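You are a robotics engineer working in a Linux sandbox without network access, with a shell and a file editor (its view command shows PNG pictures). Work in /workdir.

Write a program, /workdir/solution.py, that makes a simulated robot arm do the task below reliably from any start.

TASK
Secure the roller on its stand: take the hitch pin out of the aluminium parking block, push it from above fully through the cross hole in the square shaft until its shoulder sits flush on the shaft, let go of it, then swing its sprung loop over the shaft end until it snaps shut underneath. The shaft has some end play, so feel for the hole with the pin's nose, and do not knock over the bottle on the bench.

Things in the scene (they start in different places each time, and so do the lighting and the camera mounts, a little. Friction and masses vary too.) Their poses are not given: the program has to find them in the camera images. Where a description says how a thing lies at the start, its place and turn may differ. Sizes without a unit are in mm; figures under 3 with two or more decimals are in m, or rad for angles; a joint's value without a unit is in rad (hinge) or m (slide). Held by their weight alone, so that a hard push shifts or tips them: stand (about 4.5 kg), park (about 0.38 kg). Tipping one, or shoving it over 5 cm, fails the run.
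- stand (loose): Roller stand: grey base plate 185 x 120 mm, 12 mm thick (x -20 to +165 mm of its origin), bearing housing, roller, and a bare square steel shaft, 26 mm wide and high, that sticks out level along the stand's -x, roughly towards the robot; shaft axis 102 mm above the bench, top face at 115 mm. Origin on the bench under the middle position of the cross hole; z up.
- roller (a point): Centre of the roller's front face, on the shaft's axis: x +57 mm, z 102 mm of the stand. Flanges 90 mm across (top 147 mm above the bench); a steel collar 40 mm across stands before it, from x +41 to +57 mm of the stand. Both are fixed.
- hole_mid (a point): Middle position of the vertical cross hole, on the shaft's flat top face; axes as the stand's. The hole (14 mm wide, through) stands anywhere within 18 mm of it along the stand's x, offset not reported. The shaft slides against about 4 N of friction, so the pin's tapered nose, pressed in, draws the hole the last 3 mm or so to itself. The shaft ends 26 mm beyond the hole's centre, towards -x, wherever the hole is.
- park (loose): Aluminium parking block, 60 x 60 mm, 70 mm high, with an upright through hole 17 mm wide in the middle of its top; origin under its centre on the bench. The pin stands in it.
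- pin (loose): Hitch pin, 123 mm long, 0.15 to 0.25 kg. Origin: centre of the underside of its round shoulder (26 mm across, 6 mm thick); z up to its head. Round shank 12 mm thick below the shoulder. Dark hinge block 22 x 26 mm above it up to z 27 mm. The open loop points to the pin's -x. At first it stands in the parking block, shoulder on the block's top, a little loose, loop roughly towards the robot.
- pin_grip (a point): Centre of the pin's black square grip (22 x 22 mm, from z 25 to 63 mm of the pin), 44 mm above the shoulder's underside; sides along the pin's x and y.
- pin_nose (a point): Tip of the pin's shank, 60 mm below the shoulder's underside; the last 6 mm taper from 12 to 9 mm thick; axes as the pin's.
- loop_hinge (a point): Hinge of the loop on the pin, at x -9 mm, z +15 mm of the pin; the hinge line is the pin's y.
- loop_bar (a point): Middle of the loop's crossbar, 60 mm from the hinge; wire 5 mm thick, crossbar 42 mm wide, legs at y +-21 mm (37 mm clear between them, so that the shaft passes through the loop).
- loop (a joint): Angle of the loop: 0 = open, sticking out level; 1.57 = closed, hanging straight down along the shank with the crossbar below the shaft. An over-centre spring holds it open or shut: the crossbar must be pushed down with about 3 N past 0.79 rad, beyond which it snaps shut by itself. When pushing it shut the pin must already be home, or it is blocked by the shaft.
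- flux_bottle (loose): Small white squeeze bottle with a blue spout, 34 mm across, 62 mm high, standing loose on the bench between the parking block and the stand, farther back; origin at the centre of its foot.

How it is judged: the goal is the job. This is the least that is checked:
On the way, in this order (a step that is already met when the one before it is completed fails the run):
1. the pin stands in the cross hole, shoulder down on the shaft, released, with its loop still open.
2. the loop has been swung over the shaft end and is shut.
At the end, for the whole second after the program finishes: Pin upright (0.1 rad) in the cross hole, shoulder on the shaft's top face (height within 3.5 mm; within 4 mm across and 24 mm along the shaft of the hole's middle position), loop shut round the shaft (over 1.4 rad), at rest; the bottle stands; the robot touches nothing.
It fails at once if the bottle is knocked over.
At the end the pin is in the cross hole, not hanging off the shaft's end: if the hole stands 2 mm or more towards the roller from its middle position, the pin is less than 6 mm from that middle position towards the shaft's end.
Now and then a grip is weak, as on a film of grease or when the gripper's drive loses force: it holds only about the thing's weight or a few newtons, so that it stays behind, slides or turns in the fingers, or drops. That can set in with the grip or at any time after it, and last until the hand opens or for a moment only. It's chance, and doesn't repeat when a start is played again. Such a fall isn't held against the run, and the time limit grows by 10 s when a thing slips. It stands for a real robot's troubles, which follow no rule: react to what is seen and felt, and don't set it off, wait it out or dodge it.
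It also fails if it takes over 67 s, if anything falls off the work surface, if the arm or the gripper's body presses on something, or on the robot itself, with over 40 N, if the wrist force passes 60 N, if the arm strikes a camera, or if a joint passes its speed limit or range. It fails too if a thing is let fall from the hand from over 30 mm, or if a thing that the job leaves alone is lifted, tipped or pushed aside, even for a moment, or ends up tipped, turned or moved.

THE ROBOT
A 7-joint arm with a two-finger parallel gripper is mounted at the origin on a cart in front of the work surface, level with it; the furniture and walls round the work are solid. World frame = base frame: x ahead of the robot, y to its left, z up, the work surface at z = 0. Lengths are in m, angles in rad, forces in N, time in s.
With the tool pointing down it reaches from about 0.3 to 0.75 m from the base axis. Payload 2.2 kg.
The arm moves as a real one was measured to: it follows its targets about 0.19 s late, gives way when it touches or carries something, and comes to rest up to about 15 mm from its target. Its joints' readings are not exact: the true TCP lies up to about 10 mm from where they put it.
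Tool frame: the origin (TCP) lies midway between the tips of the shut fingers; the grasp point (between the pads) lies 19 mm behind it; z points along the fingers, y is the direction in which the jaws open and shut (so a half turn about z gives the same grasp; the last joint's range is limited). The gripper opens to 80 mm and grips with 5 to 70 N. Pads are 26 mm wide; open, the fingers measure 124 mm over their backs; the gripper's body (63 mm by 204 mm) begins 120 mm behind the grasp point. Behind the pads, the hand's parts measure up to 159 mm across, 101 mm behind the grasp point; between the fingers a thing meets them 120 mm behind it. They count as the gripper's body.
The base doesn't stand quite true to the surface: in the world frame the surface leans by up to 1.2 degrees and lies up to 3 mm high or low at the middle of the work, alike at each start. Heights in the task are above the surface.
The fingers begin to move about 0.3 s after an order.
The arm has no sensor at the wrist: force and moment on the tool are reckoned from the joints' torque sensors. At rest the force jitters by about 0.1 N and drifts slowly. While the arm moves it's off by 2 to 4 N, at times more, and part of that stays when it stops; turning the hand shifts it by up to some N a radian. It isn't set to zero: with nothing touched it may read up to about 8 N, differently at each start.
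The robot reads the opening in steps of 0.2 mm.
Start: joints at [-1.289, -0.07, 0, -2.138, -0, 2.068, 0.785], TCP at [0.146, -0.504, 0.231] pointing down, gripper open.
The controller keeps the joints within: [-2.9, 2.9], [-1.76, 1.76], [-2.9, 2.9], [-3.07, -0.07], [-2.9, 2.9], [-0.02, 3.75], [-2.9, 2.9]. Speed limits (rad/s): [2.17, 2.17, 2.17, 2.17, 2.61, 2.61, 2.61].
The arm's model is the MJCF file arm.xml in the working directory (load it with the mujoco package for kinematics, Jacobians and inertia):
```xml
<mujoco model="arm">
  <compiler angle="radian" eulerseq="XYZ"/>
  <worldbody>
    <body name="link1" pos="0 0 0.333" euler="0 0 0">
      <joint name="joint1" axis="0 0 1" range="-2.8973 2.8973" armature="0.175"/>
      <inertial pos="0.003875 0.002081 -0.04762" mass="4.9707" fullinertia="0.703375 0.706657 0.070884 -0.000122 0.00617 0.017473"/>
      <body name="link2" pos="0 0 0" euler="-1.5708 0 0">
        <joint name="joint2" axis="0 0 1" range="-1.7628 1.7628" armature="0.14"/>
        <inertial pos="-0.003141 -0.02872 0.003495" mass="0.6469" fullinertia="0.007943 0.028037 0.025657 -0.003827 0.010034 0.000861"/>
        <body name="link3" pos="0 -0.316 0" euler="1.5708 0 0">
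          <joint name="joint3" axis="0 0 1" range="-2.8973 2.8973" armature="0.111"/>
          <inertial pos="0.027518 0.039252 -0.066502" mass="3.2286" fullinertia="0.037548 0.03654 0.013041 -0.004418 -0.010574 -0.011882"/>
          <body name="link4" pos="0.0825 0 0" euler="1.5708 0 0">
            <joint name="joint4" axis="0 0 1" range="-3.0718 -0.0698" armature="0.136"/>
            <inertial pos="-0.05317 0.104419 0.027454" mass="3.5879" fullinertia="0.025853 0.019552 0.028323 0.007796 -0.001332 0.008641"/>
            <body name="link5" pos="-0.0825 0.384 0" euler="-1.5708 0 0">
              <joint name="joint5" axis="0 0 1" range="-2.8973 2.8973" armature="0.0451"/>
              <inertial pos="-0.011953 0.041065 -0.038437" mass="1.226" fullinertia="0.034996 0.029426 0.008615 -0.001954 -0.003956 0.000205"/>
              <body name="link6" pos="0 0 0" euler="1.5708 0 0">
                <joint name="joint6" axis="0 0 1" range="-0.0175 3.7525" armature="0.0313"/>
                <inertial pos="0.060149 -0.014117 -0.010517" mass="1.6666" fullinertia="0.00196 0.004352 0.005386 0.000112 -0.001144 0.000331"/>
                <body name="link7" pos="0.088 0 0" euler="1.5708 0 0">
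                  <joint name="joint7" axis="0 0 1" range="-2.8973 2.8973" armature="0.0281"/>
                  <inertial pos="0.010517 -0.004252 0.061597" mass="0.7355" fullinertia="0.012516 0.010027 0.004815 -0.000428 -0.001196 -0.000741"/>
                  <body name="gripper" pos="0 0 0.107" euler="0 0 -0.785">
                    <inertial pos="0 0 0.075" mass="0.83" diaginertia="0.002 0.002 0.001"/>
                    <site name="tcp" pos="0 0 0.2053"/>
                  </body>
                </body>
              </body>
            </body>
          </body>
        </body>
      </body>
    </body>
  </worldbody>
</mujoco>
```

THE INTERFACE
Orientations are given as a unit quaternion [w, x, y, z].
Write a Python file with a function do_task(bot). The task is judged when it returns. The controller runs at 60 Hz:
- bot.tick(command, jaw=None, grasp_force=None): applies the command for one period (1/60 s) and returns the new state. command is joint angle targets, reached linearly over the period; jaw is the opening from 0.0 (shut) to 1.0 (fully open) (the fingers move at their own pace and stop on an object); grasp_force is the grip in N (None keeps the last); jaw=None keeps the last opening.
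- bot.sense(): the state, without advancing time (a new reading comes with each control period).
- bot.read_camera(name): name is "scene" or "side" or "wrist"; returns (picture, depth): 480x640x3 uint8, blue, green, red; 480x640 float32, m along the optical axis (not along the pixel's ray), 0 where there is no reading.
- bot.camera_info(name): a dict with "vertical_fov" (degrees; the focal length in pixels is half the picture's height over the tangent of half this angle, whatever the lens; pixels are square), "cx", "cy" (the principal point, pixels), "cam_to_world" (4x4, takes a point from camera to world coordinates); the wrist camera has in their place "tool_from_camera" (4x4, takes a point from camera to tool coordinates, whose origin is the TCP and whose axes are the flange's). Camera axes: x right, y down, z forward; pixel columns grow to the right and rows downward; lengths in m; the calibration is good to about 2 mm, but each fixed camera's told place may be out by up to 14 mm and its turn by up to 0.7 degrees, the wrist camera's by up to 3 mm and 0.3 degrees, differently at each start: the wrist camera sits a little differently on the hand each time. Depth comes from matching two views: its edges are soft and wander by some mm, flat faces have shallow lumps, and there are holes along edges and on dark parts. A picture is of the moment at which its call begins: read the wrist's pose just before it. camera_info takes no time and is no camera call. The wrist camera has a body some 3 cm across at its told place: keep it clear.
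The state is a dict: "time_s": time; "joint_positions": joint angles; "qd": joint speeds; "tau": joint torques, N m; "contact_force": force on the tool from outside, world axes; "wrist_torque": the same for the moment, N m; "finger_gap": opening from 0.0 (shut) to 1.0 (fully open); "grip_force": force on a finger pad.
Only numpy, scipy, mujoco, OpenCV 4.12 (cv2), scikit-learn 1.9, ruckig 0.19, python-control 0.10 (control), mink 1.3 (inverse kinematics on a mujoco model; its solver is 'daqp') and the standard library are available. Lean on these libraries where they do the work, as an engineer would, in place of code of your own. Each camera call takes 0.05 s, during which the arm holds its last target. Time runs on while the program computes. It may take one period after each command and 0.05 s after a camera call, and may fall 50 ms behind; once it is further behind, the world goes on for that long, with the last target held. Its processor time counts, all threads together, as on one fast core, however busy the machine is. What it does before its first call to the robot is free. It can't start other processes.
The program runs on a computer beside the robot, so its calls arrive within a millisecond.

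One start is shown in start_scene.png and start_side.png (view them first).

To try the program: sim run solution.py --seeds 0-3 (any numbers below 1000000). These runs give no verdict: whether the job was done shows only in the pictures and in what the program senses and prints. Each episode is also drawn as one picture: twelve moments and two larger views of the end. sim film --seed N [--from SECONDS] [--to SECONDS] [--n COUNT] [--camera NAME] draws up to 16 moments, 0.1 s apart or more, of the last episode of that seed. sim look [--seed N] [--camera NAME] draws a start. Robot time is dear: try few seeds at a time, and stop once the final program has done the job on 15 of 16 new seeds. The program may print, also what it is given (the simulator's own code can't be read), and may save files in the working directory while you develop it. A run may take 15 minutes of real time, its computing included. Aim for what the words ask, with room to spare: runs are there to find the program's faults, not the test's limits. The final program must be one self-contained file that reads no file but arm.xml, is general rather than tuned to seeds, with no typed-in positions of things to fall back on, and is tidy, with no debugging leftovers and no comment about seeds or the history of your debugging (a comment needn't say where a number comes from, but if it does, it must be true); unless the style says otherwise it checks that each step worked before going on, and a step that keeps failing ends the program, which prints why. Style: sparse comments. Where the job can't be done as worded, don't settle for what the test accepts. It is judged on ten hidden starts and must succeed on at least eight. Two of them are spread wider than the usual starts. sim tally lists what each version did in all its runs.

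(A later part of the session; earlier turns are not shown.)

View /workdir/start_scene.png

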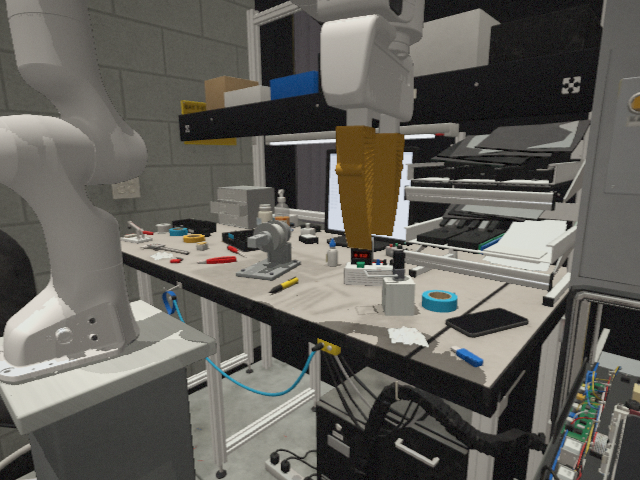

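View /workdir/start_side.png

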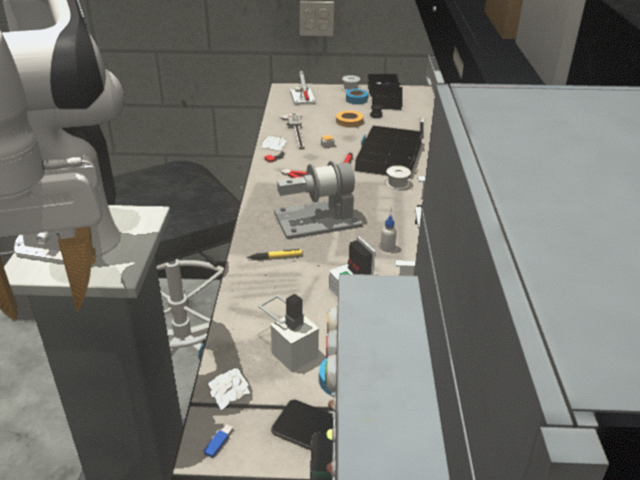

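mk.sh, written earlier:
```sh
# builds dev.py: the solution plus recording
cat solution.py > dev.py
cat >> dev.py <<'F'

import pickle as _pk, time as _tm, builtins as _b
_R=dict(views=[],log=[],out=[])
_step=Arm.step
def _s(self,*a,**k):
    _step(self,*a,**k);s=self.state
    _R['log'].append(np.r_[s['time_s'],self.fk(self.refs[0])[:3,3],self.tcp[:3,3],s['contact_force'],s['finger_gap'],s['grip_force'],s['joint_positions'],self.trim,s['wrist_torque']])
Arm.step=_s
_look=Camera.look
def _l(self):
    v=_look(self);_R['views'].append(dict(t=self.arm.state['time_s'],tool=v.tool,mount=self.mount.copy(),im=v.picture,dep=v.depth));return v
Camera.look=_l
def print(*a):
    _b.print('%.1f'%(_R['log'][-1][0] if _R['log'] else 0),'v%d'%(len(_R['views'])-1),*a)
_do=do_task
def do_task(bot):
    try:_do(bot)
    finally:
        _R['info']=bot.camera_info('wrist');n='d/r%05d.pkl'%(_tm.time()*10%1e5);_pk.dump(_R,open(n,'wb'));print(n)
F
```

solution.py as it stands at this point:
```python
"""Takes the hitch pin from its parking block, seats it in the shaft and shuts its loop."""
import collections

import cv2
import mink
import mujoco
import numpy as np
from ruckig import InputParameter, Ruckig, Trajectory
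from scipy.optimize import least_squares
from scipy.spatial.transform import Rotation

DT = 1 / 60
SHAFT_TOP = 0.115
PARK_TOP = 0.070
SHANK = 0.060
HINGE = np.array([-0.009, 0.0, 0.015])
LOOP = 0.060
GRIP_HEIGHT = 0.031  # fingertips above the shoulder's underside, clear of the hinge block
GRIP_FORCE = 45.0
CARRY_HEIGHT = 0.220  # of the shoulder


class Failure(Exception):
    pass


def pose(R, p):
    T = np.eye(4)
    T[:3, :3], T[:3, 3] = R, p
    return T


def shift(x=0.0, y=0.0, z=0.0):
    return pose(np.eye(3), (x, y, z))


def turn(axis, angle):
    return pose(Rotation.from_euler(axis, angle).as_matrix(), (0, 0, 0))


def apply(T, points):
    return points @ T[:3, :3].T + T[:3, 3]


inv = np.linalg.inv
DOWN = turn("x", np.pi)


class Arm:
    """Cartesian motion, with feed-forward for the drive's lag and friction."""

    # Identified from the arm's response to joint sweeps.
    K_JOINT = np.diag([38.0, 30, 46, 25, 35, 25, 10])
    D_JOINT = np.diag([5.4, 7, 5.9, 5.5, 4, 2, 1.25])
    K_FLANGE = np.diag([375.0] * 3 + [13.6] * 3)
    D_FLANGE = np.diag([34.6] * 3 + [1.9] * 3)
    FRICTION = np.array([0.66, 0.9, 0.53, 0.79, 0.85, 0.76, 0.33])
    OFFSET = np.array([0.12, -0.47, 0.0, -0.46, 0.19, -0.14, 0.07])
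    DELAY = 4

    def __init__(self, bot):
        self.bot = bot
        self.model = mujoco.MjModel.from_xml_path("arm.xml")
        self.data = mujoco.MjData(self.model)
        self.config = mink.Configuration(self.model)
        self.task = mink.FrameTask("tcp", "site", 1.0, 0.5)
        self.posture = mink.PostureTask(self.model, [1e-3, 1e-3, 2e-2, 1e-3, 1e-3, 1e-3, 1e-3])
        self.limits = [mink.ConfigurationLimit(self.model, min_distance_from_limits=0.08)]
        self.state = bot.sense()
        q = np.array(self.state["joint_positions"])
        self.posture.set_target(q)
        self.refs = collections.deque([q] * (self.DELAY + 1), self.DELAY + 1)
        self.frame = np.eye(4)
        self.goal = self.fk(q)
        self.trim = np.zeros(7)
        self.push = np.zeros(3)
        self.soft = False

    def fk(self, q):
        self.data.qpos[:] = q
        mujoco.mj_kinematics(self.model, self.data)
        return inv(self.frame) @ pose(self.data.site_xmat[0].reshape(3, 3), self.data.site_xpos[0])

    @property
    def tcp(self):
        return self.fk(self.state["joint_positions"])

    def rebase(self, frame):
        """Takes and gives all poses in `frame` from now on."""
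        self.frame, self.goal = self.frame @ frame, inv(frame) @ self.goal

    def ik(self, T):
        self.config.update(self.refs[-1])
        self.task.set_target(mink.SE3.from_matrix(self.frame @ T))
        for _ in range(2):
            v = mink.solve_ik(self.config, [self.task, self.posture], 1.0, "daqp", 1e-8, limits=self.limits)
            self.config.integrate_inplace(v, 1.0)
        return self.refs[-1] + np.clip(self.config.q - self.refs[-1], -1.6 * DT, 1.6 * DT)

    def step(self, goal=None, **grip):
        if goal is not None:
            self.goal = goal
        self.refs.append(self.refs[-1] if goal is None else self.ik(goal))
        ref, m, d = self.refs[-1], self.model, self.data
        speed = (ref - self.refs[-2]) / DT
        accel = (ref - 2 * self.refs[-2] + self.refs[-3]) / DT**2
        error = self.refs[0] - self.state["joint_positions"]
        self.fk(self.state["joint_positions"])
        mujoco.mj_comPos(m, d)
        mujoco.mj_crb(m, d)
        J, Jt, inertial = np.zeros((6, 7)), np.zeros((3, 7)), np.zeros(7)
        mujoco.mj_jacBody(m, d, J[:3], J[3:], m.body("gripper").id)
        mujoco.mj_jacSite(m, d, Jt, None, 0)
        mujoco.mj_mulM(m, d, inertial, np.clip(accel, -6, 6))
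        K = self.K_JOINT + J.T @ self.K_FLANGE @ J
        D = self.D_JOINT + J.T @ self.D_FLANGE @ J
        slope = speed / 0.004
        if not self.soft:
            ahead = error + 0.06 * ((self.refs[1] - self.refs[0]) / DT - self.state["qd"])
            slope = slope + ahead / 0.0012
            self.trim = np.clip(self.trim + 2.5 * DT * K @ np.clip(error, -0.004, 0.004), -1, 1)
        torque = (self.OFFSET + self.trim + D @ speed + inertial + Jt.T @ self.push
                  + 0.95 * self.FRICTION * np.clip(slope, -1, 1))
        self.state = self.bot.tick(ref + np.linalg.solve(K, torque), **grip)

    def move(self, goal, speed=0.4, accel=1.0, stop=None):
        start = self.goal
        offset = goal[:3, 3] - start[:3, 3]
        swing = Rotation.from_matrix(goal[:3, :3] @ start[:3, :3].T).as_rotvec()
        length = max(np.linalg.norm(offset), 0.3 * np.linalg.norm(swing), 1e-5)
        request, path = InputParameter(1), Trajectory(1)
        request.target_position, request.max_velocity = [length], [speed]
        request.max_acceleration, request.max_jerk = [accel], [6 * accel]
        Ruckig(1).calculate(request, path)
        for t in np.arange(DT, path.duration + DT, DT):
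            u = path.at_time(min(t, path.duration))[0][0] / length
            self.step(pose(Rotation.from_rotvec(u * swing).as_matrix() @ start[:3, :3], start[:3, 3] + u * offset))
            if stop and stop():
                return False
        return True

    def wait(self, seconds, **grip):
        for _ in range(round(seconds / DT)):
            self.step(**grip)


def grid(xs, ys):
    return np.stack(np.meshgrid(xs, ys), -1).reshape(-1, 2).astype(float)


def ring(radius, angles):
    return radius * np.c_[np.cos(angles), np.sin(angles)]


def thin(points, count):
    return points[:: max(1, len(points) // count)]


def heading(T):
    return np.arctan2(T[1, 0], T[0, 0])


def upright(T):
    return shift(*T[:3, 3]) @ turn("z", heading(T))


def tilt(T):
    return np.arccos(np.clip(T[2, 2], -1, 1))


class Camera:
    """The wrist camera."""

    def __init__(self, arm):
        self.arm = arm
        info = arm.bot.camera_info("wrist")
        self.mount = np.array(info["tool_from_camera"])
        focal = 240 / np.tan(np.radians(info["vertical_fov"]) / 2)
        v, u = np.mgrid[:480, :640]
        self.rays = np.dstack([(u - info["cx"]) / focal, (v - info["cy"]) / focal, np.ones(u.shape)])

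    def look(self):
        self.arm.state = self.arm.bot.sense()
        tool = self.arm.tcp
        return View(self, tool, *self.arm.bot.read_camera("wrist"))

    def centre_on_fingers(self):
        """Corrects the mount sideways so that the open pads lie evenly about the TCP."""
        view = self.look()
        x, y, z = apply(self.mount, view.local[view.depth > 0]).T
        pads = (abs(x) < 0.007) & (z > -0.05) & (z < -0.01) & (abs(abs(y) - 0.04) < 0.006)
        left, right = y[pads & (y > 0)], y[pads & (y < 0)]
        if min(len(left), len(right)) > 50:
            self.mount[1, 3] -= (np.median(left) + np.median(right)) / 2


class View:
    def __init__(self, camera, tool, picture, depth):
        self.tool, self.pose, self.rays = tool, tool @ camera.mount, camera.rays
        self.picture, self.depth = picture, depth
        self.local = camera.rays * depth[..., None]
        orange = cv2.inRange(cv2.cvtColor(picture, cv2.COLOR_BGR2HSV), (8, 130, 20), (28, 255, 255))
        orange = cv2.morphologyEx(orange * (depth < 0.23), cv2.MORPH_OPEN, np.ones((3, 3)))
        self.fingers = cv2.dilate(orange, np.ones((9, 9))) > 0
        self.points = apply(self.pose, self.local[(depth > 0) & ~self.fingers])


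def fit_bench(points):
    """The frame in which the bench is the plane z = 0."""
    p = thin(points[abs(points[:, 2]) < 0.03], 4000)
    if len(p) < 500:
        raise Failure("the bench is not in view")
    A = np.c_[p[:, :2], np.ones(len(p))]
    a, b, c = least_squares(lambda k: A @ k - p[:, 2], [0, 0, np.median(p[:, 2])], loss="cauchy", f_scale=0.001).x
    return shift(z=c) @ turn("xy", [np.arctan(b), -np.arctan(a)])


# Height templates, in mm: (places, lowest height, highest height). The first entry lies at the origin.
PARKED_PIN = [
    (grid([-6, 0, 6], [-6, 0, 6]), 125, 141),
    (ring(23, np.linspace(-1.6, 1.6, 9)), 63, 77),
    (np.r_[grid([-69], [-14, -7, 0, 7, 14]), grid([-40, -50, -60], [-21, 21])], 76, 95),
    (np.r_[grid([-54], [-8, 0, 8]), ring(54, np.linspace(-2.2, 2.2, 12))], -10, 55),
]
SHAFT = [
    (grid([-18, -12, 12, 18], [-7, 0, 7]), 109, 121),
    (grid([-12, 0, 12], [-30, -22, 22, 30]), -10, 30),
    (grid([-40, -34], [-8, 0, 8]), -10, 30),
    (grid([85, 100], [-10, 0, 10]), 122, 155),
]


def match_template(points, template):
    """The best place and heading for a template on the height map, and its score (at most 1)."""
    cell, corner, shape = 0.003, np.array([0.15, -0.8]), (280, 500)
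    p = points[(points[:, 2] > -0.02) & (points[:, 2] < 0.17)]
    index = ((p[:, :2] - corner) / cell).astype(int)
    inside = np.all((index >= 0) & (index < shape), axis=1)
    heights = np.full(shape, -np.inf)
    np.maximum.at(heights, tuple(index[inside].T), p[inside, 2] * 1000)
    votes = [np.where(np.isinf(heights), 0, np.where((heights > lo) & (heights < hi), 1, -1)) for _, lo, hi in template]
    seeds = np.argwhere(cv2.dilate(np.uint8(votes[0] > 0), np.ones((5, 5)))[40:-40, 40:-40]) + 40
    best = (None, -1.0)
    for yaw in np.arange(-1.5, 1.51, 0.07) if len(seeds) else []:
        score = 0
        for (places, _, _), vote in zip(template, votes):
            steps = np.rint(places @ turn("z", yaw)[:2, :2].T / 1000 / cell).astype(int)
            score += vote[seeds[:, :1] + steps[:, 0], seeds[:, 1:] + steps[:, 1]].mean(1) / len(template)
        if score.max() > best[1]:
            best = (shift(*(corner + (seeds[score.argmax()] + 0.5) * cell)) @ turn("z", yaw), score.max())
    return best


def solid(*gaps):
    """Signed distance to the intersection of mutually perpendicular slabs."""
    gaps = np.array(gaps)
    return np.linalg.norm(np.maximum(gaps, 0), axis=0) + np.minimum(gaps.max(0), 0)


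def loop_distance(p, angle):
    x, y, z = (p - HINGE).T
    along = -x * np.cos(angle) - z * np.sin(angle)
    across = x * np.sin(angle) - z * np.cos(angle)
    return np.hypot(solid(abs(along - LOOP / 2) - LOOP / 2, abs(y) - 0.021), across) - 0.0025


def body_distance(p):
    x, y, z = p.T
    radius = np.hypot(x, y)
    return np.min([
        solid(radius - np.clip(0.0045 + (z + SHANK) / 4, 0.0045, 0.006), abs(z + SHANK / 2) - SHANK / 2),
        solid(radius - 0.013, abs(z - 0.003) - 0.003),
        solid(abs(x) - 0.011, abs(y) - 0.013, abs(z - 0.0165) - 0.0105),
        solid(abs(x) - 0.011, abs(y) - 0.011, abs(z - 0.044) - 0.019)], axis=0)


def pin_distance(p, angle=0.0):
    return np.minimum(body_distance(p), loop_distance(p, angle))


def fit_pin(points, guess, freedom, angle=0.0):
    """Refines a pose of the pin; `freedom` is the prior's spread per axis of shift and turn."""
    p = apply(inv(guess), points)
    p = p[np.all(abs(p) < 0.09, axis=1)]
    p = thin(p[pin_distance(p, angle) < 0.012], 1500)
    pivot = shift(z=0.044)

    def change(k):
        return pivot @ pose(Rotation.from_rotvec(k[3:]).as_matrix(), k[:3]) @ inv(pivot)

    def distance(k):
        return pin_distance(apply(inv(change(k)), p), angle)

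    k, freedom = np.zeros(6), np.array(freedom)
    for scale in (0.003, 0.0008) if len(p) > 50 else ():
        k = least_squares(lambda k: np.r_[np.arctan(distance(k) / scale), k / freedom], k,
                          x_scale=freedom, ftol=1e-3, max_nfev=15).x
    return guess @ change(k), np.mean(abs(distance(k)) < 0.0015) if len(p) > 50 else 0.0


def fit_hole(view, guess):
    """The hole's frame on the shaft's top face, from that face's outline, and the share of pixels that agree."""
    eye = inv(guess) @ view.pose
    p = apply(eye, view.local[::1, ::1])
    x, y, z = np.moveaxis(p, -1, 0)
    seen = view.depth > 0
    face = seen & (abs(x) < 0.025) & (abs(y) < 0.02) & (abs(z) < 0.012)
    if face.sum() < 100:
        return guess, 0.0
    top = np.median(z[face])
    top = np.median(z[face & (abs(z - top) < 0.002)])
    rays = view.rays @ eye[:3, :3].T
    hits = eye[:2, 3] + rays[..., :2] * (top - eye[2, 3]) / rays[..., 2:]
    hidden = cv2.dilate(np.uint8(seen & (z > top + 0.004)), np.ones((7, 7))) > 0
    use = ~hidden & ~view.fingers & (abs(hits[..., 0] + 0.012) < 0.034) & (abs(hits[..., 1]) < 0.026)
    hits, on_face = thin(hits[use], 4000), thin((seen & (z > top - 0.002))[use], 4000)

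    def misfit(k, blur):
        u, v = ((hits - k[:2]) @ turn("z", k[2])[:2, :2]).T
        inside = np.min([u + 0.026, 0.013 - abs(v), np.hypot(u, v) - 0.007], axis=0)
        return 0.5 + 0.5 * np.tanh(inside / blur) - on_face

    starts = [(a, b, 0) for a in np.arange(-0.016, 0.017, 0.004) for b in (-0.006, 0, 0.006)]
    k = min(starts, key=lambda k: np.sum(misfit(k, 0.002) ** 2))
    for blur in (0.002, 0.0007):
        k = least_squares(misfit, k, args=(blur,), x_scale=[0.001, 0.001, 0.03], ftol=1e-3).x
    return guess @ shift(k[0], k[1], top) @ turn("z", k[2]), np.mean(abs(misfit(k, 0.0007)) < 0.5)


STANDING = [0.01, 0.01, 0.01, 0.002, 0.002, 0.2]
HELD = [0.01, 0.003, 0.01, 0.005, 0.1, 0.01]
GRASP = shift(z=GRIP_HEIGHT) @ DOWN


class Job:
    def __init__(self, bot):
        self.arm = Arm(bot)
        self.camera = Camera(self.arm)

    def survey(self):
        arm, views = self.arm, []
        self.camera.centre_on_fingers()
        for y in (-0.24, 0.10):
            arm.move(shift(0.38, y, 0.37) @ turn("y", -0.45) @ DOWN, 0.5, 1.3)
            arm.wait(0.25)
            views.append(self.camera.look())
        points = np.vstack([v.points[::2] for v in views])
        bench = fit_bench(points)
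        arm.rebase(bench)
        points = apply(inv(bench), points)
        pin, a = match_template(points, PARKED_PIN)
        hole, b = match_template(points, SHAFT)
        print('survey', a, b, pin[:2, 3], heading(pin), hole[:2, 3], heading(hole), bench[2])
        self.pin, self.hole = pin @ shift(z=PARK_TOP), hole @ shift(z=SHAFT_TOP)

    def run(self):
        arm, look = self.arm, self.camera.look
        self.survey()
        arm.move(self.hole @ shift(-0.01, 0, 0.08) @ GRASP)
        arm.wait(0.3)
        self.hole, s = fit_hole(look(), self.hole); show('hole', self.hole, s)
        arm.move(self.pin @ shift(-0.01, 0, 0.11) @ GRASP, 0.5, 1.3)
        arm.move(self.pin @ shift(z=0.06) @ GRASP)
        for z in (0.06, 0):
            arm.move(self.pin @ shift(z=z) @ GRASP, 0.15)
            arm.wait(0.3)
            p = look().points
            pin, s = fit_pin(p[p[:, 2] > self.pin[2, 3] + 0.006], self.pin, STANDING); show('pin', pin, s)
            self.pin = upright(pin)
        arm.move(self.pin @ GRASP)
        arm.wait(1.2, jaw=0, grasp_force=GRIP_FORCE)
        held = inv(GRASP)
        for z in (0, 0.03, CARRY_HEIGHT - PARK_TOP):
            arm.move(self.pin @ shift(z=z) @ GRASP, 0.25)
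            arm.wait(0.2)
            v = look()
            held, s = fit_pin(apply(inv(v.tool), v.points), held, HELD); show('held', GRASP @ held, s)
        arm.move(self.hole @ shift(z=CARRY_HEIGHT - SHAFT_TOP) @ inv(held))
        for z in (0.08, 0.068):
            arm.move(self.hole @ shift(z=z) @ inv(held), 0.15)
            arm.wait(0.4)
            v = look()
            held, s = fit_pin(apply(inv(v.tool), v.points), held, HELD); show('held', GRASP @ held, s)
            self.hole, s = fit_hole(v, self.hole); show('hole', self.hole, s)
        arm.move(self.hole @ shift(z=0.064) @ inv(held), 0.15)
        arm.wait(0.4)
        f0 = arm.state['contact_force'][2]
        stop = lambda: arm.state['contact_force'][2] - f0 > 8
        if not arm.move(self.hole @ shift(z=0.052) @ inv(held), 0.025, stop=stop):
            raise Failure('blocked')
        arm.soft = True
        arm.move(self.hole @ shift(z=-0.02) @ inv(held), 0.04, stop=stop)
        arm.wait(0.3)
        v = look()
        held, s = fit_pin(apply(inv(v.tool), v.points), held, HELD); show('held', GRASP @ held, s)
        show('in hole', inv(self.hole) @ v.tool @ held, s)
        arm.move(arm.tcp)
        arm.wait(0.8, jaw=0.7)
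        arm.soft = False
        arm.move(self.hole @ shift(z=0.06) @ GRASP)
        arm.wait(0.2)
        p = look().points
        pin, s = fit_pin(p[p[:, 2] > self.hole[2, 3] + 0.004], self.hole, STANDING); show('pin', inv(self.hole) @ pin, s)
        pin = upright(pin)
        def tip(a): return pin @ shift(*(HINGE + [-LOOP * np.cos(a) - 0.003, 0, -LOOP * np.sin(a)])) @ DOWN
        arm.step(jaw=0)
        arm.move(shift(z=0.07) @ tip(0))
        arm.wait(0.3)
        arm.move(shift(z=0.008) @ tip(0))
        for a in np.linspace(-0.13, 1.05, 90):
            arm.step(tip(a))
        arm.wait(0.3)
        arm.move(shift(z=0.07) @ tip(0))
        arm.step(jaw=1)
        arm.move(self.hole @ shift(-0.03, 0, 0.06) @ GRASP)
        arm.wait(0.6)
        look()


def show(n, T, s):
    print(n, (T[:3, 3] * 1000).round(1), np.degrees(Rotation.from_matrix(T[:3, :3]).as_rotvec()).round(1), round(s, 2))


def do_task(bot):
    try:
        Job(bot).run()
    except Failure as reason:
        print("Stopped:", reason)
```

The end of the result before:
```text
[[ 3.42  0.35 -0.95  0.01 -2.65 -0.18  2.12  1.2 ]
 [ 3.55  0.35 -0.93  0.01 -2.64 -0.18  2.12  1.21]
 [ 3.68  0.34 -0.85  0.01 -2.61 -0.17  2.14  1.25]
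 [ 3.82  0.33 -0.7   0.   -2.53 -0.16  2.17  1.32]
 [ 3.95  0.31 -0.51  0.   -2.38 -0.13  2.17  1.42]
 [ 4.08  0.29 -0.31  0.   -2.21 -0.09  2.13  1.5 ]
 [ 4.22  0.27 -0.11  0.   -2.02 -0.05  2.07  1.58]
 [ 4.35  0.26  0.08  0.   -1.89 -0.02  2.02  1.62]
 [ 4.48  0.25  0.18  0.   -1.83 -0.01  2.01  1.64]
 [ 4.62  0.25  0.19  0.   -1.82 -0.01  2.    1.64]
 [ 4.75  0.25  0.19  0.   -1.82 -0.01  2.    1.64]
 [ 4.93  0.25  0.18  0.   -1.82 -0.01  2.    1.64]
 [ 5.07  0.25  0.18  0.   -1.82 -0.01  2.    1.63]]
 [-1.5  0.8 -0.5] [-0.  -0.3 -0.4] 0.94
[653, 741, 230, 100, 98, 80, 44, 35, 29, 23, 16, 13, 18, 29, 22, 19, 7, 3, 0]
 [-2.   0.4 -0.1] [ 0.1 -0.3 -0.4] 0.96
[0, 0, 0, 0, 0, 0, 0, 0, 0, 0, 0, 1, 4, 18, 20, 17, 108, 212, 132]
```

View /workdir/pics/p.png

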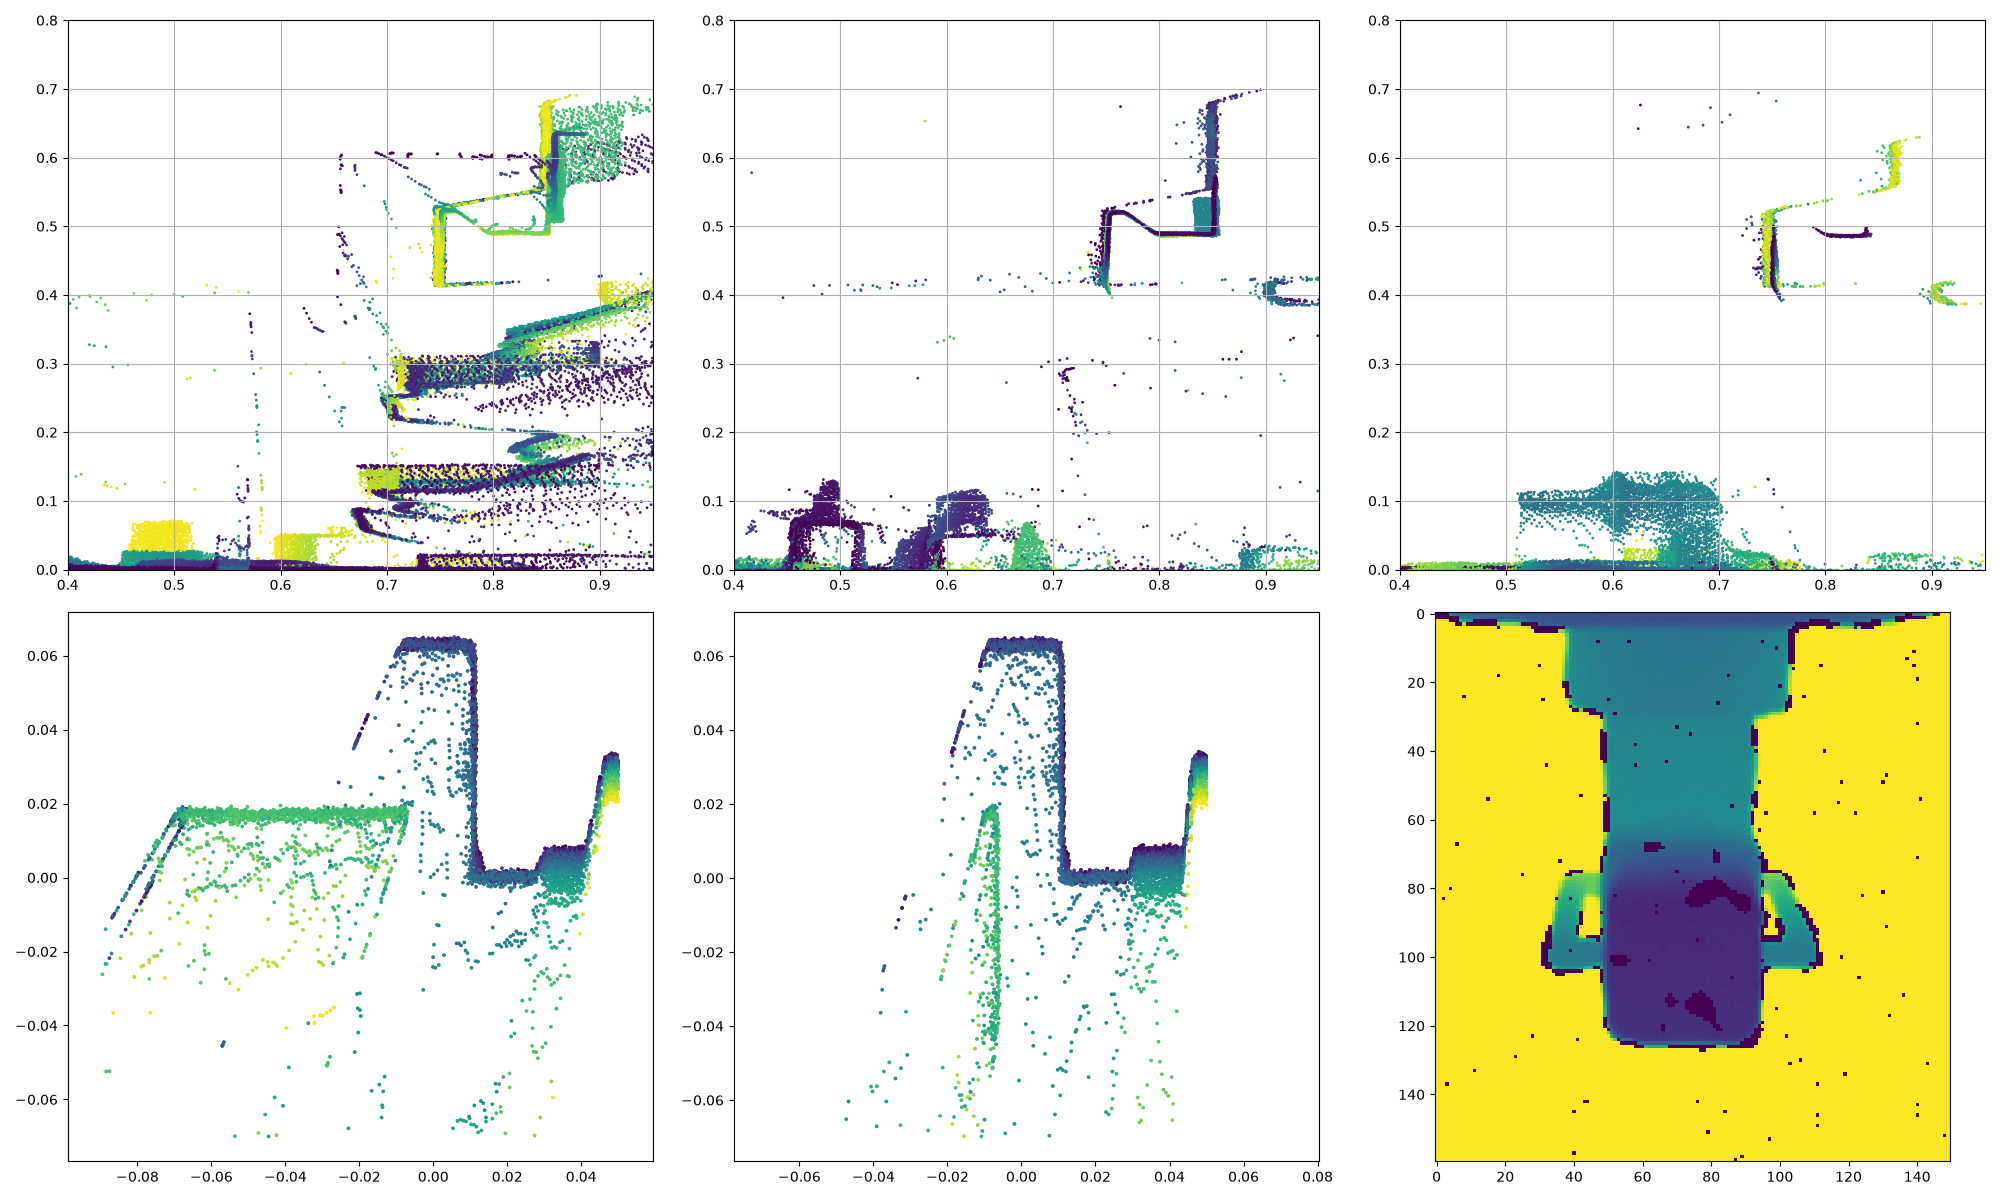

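```bash
cd /workdir; python - <<'E'
s=open('solution.py').read()
s=s[:s.index('STANDING = ')]
s=s.replace('''class Failure(Exception):
    pass
''','''# How far a fit may move the pin: spread of shift (x, y, z) and turn (x, y, z).
STANDING = [0.01, 0.01, 0.01, 0.002, 0.002, 0.2]
HELD = [0.01, 0.003, 0.01, 0.005, 0.1, 0.01]


class Failure(Exception):
    """The job can't go on."""


class Retry(Exception):
    """A step went wrong; the pin has to be found and gripped again."""
''').replace("# of the shoulder\n\n\n","# of the shoulder\n")
s=s.replace('''        slope = speed / 0.004
        if not self.soft:
            ahead = error + 0.06 * ((self.refs[1] - self.refs[0]) / DT - self.state["qd"])
            slope = slope + ahead / 0.0012
''','''        ahead = error + 0.06 * ((self.refs[1] - self.refs[0]) / DT - self.state["qd"])
        slope = speed / 0.004 + ahead / 0.0012
        if not self.touching:
''').replace("self.soft = False","self.touching = False").replace("        self.push = np.zeros(3)\n","        self.force = np.array(self.state[\"contact_force\"])\n")
s=s.replace('''        J, Jt, inertial = np.zeros((6, 7)), np.zeros((3, 7)), np.zeros(7)''','''        J, inertial = np.zeros((6, 7)), np.zeros(7)''').replace("        mujoco.mj_jacSite(m, d, Jt, None, 0)\n","")
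s=s.replace('''        torque = (self.OFFSET + self.trim + D @ speed + inertial + Jt.T @ self.push
                  + 0.95 * self.FRICTION * np.clip(slope, -1, 1))
''','''        torque = self.OFFSET + self.trim + D @ speed + inertial + 0.95 * self.FRICTION * np.clip(slope, -1, 1)
''')
s=s.replace("**grip)\n\n    def move","**grip)\n        self.force += 0.25 * (self.state[\"contact_force\"] - self.force)\n\n    def move")
s=s.replace('''    def rebase(''','''    @property
    def gap(self):
        return 0.08 * self.state["finger_gap"]

    def rebase(''')
s=s.replace('''stop=None):
''','''stop=None):
        """Moves in a straight line; returns False if `stop` ended the move early."""
''')
s=s.replace('''            self.step(**grip)
''','''            self.step(**grip)

    def settle(self, tolerance=0.0007, patience=0.7):
        self.wait(0.15)
        for _ in range(round(patience / DT)):
            if np.linalg.norm((self.tcp - self.goal)[:3, 3]) < tolerance and max(abs(self.state["qd"])) < 0.015:
                break
            self.step()

    def press(self, goal, speed, limit):
        """Moves until the upward force has grown by `limit`; returns whether it did."""
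        rest, self.touching = self.force[2], True
        arrived = self.move(goal, speed, stop=lambda: self.force[2] - rest > limit)
        self.touching = False
        return not arrived

    def relax(self):
        self.move(self.tcp, 0.1)

    def open(self, width):
        self.step(jaw=width / 0.08)
        for _ in range(90):
            if abs(self.gap - width) < 0.004:
                return
            self.step()
        raise Failure("the fingers do not reach their opening")

    def grip(self):
        self.wait(0.35, jaw=0.0, grasp_force=GRIP_FORCE)
        gaps = collections.deque([1.0] * 6, 6)
        for _ in range(70):
            self.step()
            gaps.append(self.gap)
            if np.ptp(gaps) < 0.0005:
                break
''')
s=s.replace('''        focal = 240 / np.tan(np.radians(info["vertical_fov"]) / 2)
        v, u = np.mgrid[:480, :640]
        self.rays = np.dstack([(u - info["cx"]) / focal, (v - info["cy"]) / focal, np.ones(u.shape)])
''','''        self.rays = pixel_rays(info)
''').replace('''class Camera:''','''def pixel_rays(info):
    focal = 240 / np.tan(np.radians(info["vertical_fov"]) / 2)
    v, u = np.mgrid[:480, :640]
    return np.dstack([(u - info["cx"]) / focal, (v - info["cy"]) / focal, np.ones(u.shape)])


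def room_points(bot):
    info, depth = bot.camera_info("scene"), bot.read_camera("scene")[1]
    return apply(np.array(info["cam_to_world"]), (pixel_rays(info) * depth[..., None])[depth > 0])


class Camera:''').replace("view.local[::1, ::1]","view.local")
s=s.replace('''def fit_hole(''','''def fit_standing(view, guess, angle=0.0):
    """The pin standing on a level face near `guess`, or None."""
    pin, quality = fit_pin(view.points[view.points[:, 2] > guess[2, 3] + 0.006], guess, STANDING, angle)
    show('standing', inv(guess) @ pin, quality)
    head = apply(inv(pin), view.points)
    head_seen = np.sum(np.all(abs(head - [0, 0, 0.063]) < [0.011, 0.011, 0.002], axis=1)) > 200
    return upright(pin) if quality > 0.75 and head_seen else None


def fit_held(view, guess, floor):
    """The pin's pose in the tool frame, wherever it has slid or turned between the pads, or None."""
    p = apply(inv(view.tool), view.points[view.points[:, 2] > floor + 0.004])
    p = p[np.all(abs(p - [-0.02, 0, 0.03]) < [0.06, 0.016, 0.09], axis=1)]
    if len(p) < 300:
        return None
    few = thin(p, 200)
    starts = [guess @ shift(x, 0, 0.044) @ turn("y", a) @ shift(z=z - 0.044)
              for x in (0, -0.005, 0.005) for a in np.arange(-0.45, 0.46, 0.15) for z in np.arange(-0.03, 0.007, 0.005)]
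    distances = pin_distance(np.vstack([apply(inv(T), few) for T in starts])).reshape(len(starts), -1)
    held, quality = fit_pin(p, starts[np.minimum(abs(distances), 0.004).sum(1).argmin()], HELD)
    show('held', inv(guess) @ held, quality)
    return held if quality > 0.7 else None


def loop_angle(view, pin):
    """The loop's angle, from the points on its legs, or None."""
    p = apply(inv(pin), view.points)
    reach = np.linalg.norm((p - HINGE)[:, ::2], axis=1)
    p = p[(abs(abs(p[:, 1]) - 0.021) < 0.004) & (reach > 0.015) & (reach < 0.065)]
    angles = np.arange(-0.1, 1.7, 0.05)
    counts = [np.sum(loop_distance(p, a) < 0.0015) for a in angles]
    print('loop', angles[np.argmax(counts)], max(counts), np.median(counts))
    return angles[np.argmax(counts)] if max(counts) > 50 else None


def fit_hole(''')
s+='''class Job:
    """Poses are in the bench's frame; `park` and `hole` are the pin's poses when seated there."""

    def __init__(self, bot):
        self.arm = Arm(bot)
        self.camera = Camera(self.arm)
        self.park = self.hole = self.grasp = self.held = None

    def look_from(self, goal, speed=0.35):
        self.arm.move(goal, speed)
        self.arm.settle(0.002)
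        return self.camera.look()

    def survey(self):
        arm = self.arm
        room = room_points(arm.bot)
        self.camera.centre_on_fingers()
        views = [self.look_from(shift(0.39, y, 0.37) @ turn("y", -0.45) @ DOWN, 0.45) for y in (-0.24, 0.10)]
        points = np.vstack([view.points[::2] for view in views])
        bench = fit_bench(points)
        arm.rebase(bench)
        points = apply(inv(bench), points)
        park, park_score = match_template(points, PARKED_PIN)
        hole, hole_score = match_template(points, SHAFT)
        print('survey', park_score, hole_score, park[:2, 3], heading(park), hole[:2, 3], heading(hole))
        if park_score < 0.45:
            raise Failure("the parked pin was not found")
        if hole_score < 0.45:
            raise Failure("the shaft was not found")
        self.park, self.hole = park @ shift(z=PARK_TOP), hole @ shift(z=SHAFT_TOP)
        self.choose_grasp(room)
        for _ in range(3):
            if self.find_hole(self.look_from(self.hole @ shift(-0.02, 0, 0.07) @ self.grasp, 0.3)):
                return
        raise Failure("the cross hole was not found")

    def choose_grasp(self, room):
        """Leans the hand back only as far as keeps its camera clear of the furniture."""
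        room = room[(room[:, 0] > 0.4) & (room[:, 0] < 0.9) & (room[:, 2] > 0.2)]
        for lean in (0.0, 0.08, 0.16, 0.24):
            self.grasp = shift(z=0.050 + 0.013 * lean) @ turn("y", -lean) @ shift(z=GRIP_HEIGHT - 0.050) @ DOWN
            eyes = [(seat @ shift(z=z) @ self.grasp @ self.camera.mount)[:3, 3] for seat in (self.park, self.hole)
                    for z in np.linspace(0, CARRY_HEIGHT - seat[2, 3], 5)]
            if all(np.sum(np.linalg.norm(room - eye, axis=1) < 0.05) < 20 for eye in eyes):
                break
        print('lean', lean)

    def find_hole(self, view):
        hole, agreement = fit_hole(view, self.hole)
        show('hole', inv(self.hole) @ hole, agreement)
        if agreement > 0.88:
            self.hole = hole
        return agreement > 0.88

    def dropped(self):
        return self.arm.gap < 0.012

    def carry(self, pin, speed=0.3):
        if not self.arm.move(pin @ inv(self.held), speed, stop=self.dropped):
            raise Retry("the pin has left the fingers")

    def check_grip(self, floor):
        """Measures the pin in the hand; returns the view and how far the nose has moved in the hand."""
        view = self.camera.look()
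        held = None if self.dropped() else fit_held(view, inv(self.grasp), floor)
        if held is None:
            raise Retry("the pin is not seen in the fingers")
        slip = np.linalg.norm(((held - self.held) @ shift(z=-SHANK))[:3, 3])
        self.held = held
        if slip > 0.004:
            self.arm.step(grasp_force=70.0)
        return view, slip

    def take(self, seat):
        """Grips the pin that stands in `seat`; returns its pose there."""
        arm = self.arm
        arm.step(jaw=0.75)
        arm.move(seat @ shift(z=0.19 - seat[2, 3]) @ self.grasp)
        pin = fit_standing(self.look_from(seat @ shift(z=0.05) @ self.grasp), seat)
        if pin is None:
            raise Retry("the pin is not standing where expected")
        arm.open(0.06)
        if arm.press(pin @ self.grasp, 0.1, 12):
            raise Retry("the fingers met something on the way down")
        arm.settle()
        closer = fit_standing(self.camera.look(), pin)
        pin = pin if closer is None else closer
        arm.move(pin @ self.grasp)
        arm.grip()
        if not 0.016 < arm.gap < 0.025:
            raise Retry("the fingers did not close on the pin's grip")
        self.held = inv(arm.tcp) @ pin
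        return pin

    def draw(self):
        self.park = self.take(self.park)
        self.carry(self.park @ shift(z=0.02))
        self.arm.wait(0.1)
        if self.check_grip(self.park[2, 3])[1] > 0.004:
            self.arm.press(self.park @ inv(self.held), 0.06, 8)
            raise Retry("the pin slid in the fingers")
        self.carry(self.park @ shift(z=CARRY_HEIGHT - PARK_TOP))

    def aim(self, offset):
        """Brings the nose just over the hole, seeing both in one picture."""
        for _ in range(4):
            self.carry(self.hole @ shift(*offset, SHANK + 0.008), 0.2)
            self.arm.settle(patience=0.4)
            view, _ = self.check_grip(self.hole[2, 3])
            self.find_hole(view)
            nose = (inv(self.hole) @ view.tool @ self.held @ shift(z=-SHANK))[:3, 3]
            print('nose', nose.round(4) * 1000)
            if np.linalg.norm(nose[:2] - offset) < 0.003:
                return

    def insert(self):
        arm = self.arm
        self.carry(self.hole @ shift(z=CARRY_HEIGHT - SHAFT_TOP), 0.4)
        self.check_grip(self.hole[2, 3] + 0.01)
        for offset in 0.003 * np.array([(0, 0), (0, 0), (1, 0), (-1, 0), (0, 1), (0, -1), (2, 0), (-2, 0)]):
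            self.aim(offset)
            self.carry(self.hole @ shift(*offset, SHANK + 0.004))
            arm.press(self.hole @ shift(*offset, SHANK - 0.018) @ inv(self.held), 0.03, 7)
            depth = SHANK - (inv(self.hole) @ arm.tcp @ self.held)[2, 3]
            print('depth', depth)
            if depth > 0.004:
                break
        else:
            raise Failure("the nose does not find the hole")
        for limit in (7, 12, 18):
            axis = shift(*(arm.tcp @ self.held)[:2, 3], self.hole[2, 3]) @ turn("z", heading(self.hole))
            arm.press(axis @ shift(z=-0.03) @ inv(self.held), 0.04, limit)
            arm.wait(0.1)
            view, _ = self.check_grip(self.hole[2, 3])
            height = (view.tool @ self.held)[2, 3] - self.hole[2, 3]
            print('height', height)
            arm.relax()
            if height < 0.002:
                return
        raise Failure("the pin jams in the hole")

    def let_go(self):
        arm = self.arm
        arm.open(0.06)
        arm.move(shift(z=0.05) @ arm.goal)

    def seated_pin(self):
        """The pin's pose and its loop's angle if it is seen seated in the shaft, else None."""
        view = self.look_from(self.hole @ shift(-0.025, 0, 0.055) @ self.grasp)
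        for angle in (0.0, 1.57):
            pin = fit_standing(view, self.hole, angle)
            if pin is not None:
                _, across, height = (inv(self.hole) @ pin)[:3, 3]
                if abs(across) < 0.004 and abs(height) < 0.003:
                    return pin, loop_angle(view, pin)
        return None

    def push_loop(self, pin, end):
        """Leads the crossbar along its arc with the shut fingertips."""
        arm = self.arm

        def tip(angle):
            return pin @ shift(*HINGE) @ shift(-LOOP * np.cos(angle) - 0.003, 0, -LOOP * np.sin(angle)) @ DOWN

        above = shift(z=0.065) @ tip(0)
        arm.step(jaw=0.0)
        arm.move(above)
        arm.open(0.0)
        arm.move(tip(-0.15), 0.2)
        rest, arm.touching = arm.force.copy(), True
        for angle in np.linspace(-0.15, end, 100):
            arm.step(tip(angle))
            if np.linalg.norm(arm.force - rest) > 14:
                break
        arm.wait(0.2)
        arm.move(shift(z=0.02) @ tip(0.5), 0.15)
        arm.touching = False
        arm.move(above)
        arm.step(jaw=0.75)

    def place_pin(self):
        for _ in range(5):
            try:
                self.draw()
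                self.insert()
            except Retry as reason:
                print("Trying again:", reason)
                self.arm.relax()
                near_hole = np.linalg.norm((self.arm.tcp - self.hole)[:2, 3]) < 0.05
            else:
                near_hole = True
            self.let_go()
            seated = self.seated_pin() if near_hole else None
            if seated:
                return seated
        raise Failure("the pin could not be seated in the shaft")

    def run(self):
        self.survey()
        pin, angle = self.place_pin()
        for end in (1.05, 1.1, 1.15):
            self.push_loop(pin, end)
            seated = self.seated_pin()
            if not seated:
                raise Failure("the pin is no longer seated in the shaft")
            pin, angle = seated
            if angle is not None and angle > 1.4:
                print("The pin is seated and its loop is shut.")
                return
        raise Failure("the loop does not snap shut")


def show(n, T, s):
    print(n, (T[:3, 3] * 1000).round(1), np.degrees(Rotation.from_matrix(T[:3, :3]).as_rotvec()).round(1), round(s, 2))


def do_task(bot):
    try:
        Job(bot).run()
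    except Failure as reason:
        print("Stopped:", reason)
'''
open('solution.py','w').write(s)
E
sed -i "s/n='d\/r%05d.pkl'%(_tm.time()\*10%1e5)/n='d\/r%07d.pkl'%(_tm.time()*1000%1e7)/" mk.sh; sh mk.sh; sim run dev.py --seeds 1-4
```

```text
seed 1: ran (26.31 s, 0.09 s of it while the program computed)
  peaks (forces smoothed over 0.04 s; joint_speed as a share of its limit): {'wrist_N': 8.22, 'joint_speed': 0.73}
  printed:
    3.5 v2 survey 0.9444444444444444 1.0 [ 0.4845 -0.1985] -0.16999999999999882 [0.5385 0.2035] 0.25000000000000155
    3.5 v2 lean 0.0
    5.1 v3 hole [ 1.5 -8.4 -1. ] [0.  0.  3.9] 0.96
    7.6 v4 standing [-1.2  1.2 -0.7] [-0.1 -0.1 -0.6] 0.92
    8.6 v5 standing [-0.2  0.6 -0.1] [-0.1  0.   0.2] 0.94
    10.2 v6 held [ 0.1 -0.1  0.3] [-0.1  0.1 -0.6] 0.96
    12.8 v7 held [ 0.2 -0.3  0.4] [-0.   0.  -0.6] 0.97
    14.0 v8 held [0.2 0.  0.3] [-0.1  0.  -0.1] 0.96
    14.0 v8 hole [ 0.4 -0.4 -0.2] [ 0.   0.  -0.8] 0.96
    14.0 v8 nose [-0.9  1.4  7.3]
    15.2 v8 depth 0.01717041986175713
    16.7 v9 held [-0.  -0.6  0.5] [ 0.   0.2 -0.5] 0.98
    16.7 v9 height 6.761048807690795e-05
    19.2 v10 standing [-0.8 -0.  -0. ] [-0.1 -0.1  0.2] 0.94
    19.2 v10 loop 0.0 860 23.5
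    25.0 v11 standing [-1.4  0.5  0. ] [ 0.  -0.   1.4] 0.96
    25.0 v11 loop 1.55 215 0.0
    25.0 v11 The pin is seated and its loop is shut.
    25.0 v11 d/r8023853.pkl
seed 2: ran (26.46 s, 0.14 s of it while the program computed)
  peaks (forces smoothed over 0.04 s; joint_speed as a share of its limit): {'wrist_N': 8.55, 'joint_speed': 0.73}
  printed:
    3.5 v2 survey 0.9444444444444444 0.9375 [ 0.4755 -0.1775] -0.379999999999999 [0.5565 0.1795] -0.23999999999999888
    3.5 v2 lean 0.0
    5.1 v3 hole [ 6.6  0.  -0.6] [ 0.   0.  -3.1] 0.96
    7.6 v4 standing [-0.3  1.5 -0.3] [-0.1 -0.   3.5] 0.92
    8.6 v5 standing [-0.2  0.3 -0.1] [-0.2 -0.1 -0.5] 0.94
    10.3 v6 held [ 0.1 -0.6  0.2] [-0.  -0.2 -0.2] 0.96
    12.7 v7 held [ 0.1 -0.6  0.1] [-0.  -0.  -0.8] 0.96
    13.9 v8 held [ 0.  -0.5  0.1] [-0.1  0.1 -0.5] 0.96
    13.9 v8 hole [ 0.7 -0.1 -0.2] [0.  0.  1.6] 0.95
    13.9 v8 nose [-1.4  0.2  7.3]
    15.2 v8 depth 0.01746749628476535
    16.8 v9 held [-1.8 -1.2  3.8] [-0.1  0.4 -0.4] 0.98
    16.9 v9 height 1.1399504395243065e-05
    19.4 v10 standing [-0.7  0.4  0.1] [-0.1 -0.2  0.7] 0.93
    19.4 v10 loop 0.0 853 20.5
    25.1 v11 standing [-1.9  0.3  0.1] [-0.  -0.2 -0.8] 0.95
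    25.1 v11 loop 1.6 233 0.0
    25.1 v11 The pin is seated and its loop is shut.
    25.1 v11 d/r8032070.pkl
seed 3: ran (25.23 s, 0.1 s of it while the program computed)
  peaks (forces smoothed over 0.04 s; joint_speed as a share of its limit): {'wrist_N': 7.89, 'joint_speed': 0.73}
  printed:
    3.5 v2 survey 0.9722222222222222 1.0 [ 0.5145 -0.0725] 0.3900000000000017 [0.5385 0.1375] -0.09999999999999874
    3.5 v2 lean 0.0
    5.0 v3 hole [ 8.9 -2.9 -2.1] [0.  0.  8.7] 0.97
    7.1 v4 standing [-1.2 -5.8 -1.9] [-0.1  0.1  0.4] 0.94
    8.1 v5 standing [ 0.   0.3 -0.3] [-0.1  0.1 -0.2] 0.94
    9.7 v6 held [-0.1  0.3 -0.1] [ 0.   0.2 -0.2] 0.95
    11.8 v7 held [-0.1 -0.2 -0.1] [-0.2  0.3  0. ] 0.96
    13.0 v8 held [-0.  -0.3 -0.1] [-0.1  0.3 -0. ] 0.95
    13.0 v8 hole [ 0.5 -0.5 -0.1] [ 0.   0.  -0.1] 0.96
    13.0 v8 nose [-1.   0.2  7.2]
    14.2 v8 depth 0.01797794282115061
    15.7 v9 held [-0.1  0.2 -0. ] [0.  0.3 0.2] 0.97
    15.7 v9 height -0.00010723375317413242
    18.1 v10 standing [-0.9  0.4 -0.1] [-0.1 -0.2  0.3] 0.93
    18.1 v10 loop 0.0 865 41.0
    23.9 v11 standing [-1.7  0.4  0. ] [-0.  -0.2 -0.3] 0.96
    23.9 v11 loop 1.55 238 0.0
    23.9 v11 The pin is seated and its loop is shut.
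    23.9 v11 d/r8022317.pkl
seed 4: ran (26.19 s, 0.12 s of it while the program computed)
  peaks (forces smoothed over 0.04 s; joint_speed as a share of its limit): {'wrist_N': 7.9, 'joint_speed': 0.73}
  printed:
    3.5 v2 survey 0.8757575757575757 0.8958333333333334 [ 0.4425 -0.2135] 0.25000000000000155 [0.4725 0.1795] -0.30999999999999894
    3.5 v2 lean 0.0
    4.9 v3 hole [ 3.3  1.9 -0.9] [0.  0.  0.7] 0.96
    7.4 v4 standing [-3.5  2.4 -0.5] [-0.   0.1  1.4] 0.94
    8.5 v5 standing [0.2 0.4 0. ] [-0.1  0.2  0.2] 0.95
    10.2 v6 held [ 0.  -0.1  0.4] [-0.   0.3  0.5] 0.96
    12.7 v7 held [-0.1 -0.8  0.3] [0.1 0.3 0.2] 0.96
    13.9 v8 held [-0.1 -0.7  0.3] [0.  0.5 0.3] 0.96
    13.9 v8 hole [ 0.4 -0.3 -0.1] [0.  0.  0.3] 0.95
    13.9 v8 nose [-0.8 -0.   7.2]
    15.1 v8 depth 0.01791922719119307
    16.6 v9 held [-0.2 -0.4  0.5] [0.  0.4 0.2] 0.98
    16.6 v9 height 0.00036390623299199787
    19.1 v10 standing [-0.4  0.4  0.2] [-0.  -0.3 -1.2] 0.93
    19.1 v10 loop 0.0 854 24.5
    24.8 v11 standing [-1.5  0.3  0.3] [ 0.1 -0.3 -1.7] 0.96
    24.8 v11 loop 1.55 204 0.0
    24.8 v11 The pin is seated and its loop is shut.
    24.8 v11 d/r8025698.pkl
seed 1 drawn, picture: /workdir/pics/film_14_1.png
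seed 2 drawn, picture: /workdir/pics/film_14_2.png
seed 3 drawn, picture: /workdir/pics/film_14_3.png
seed 4 drawn, picture: /workdir/pics/film_14_4.png
4 run
```

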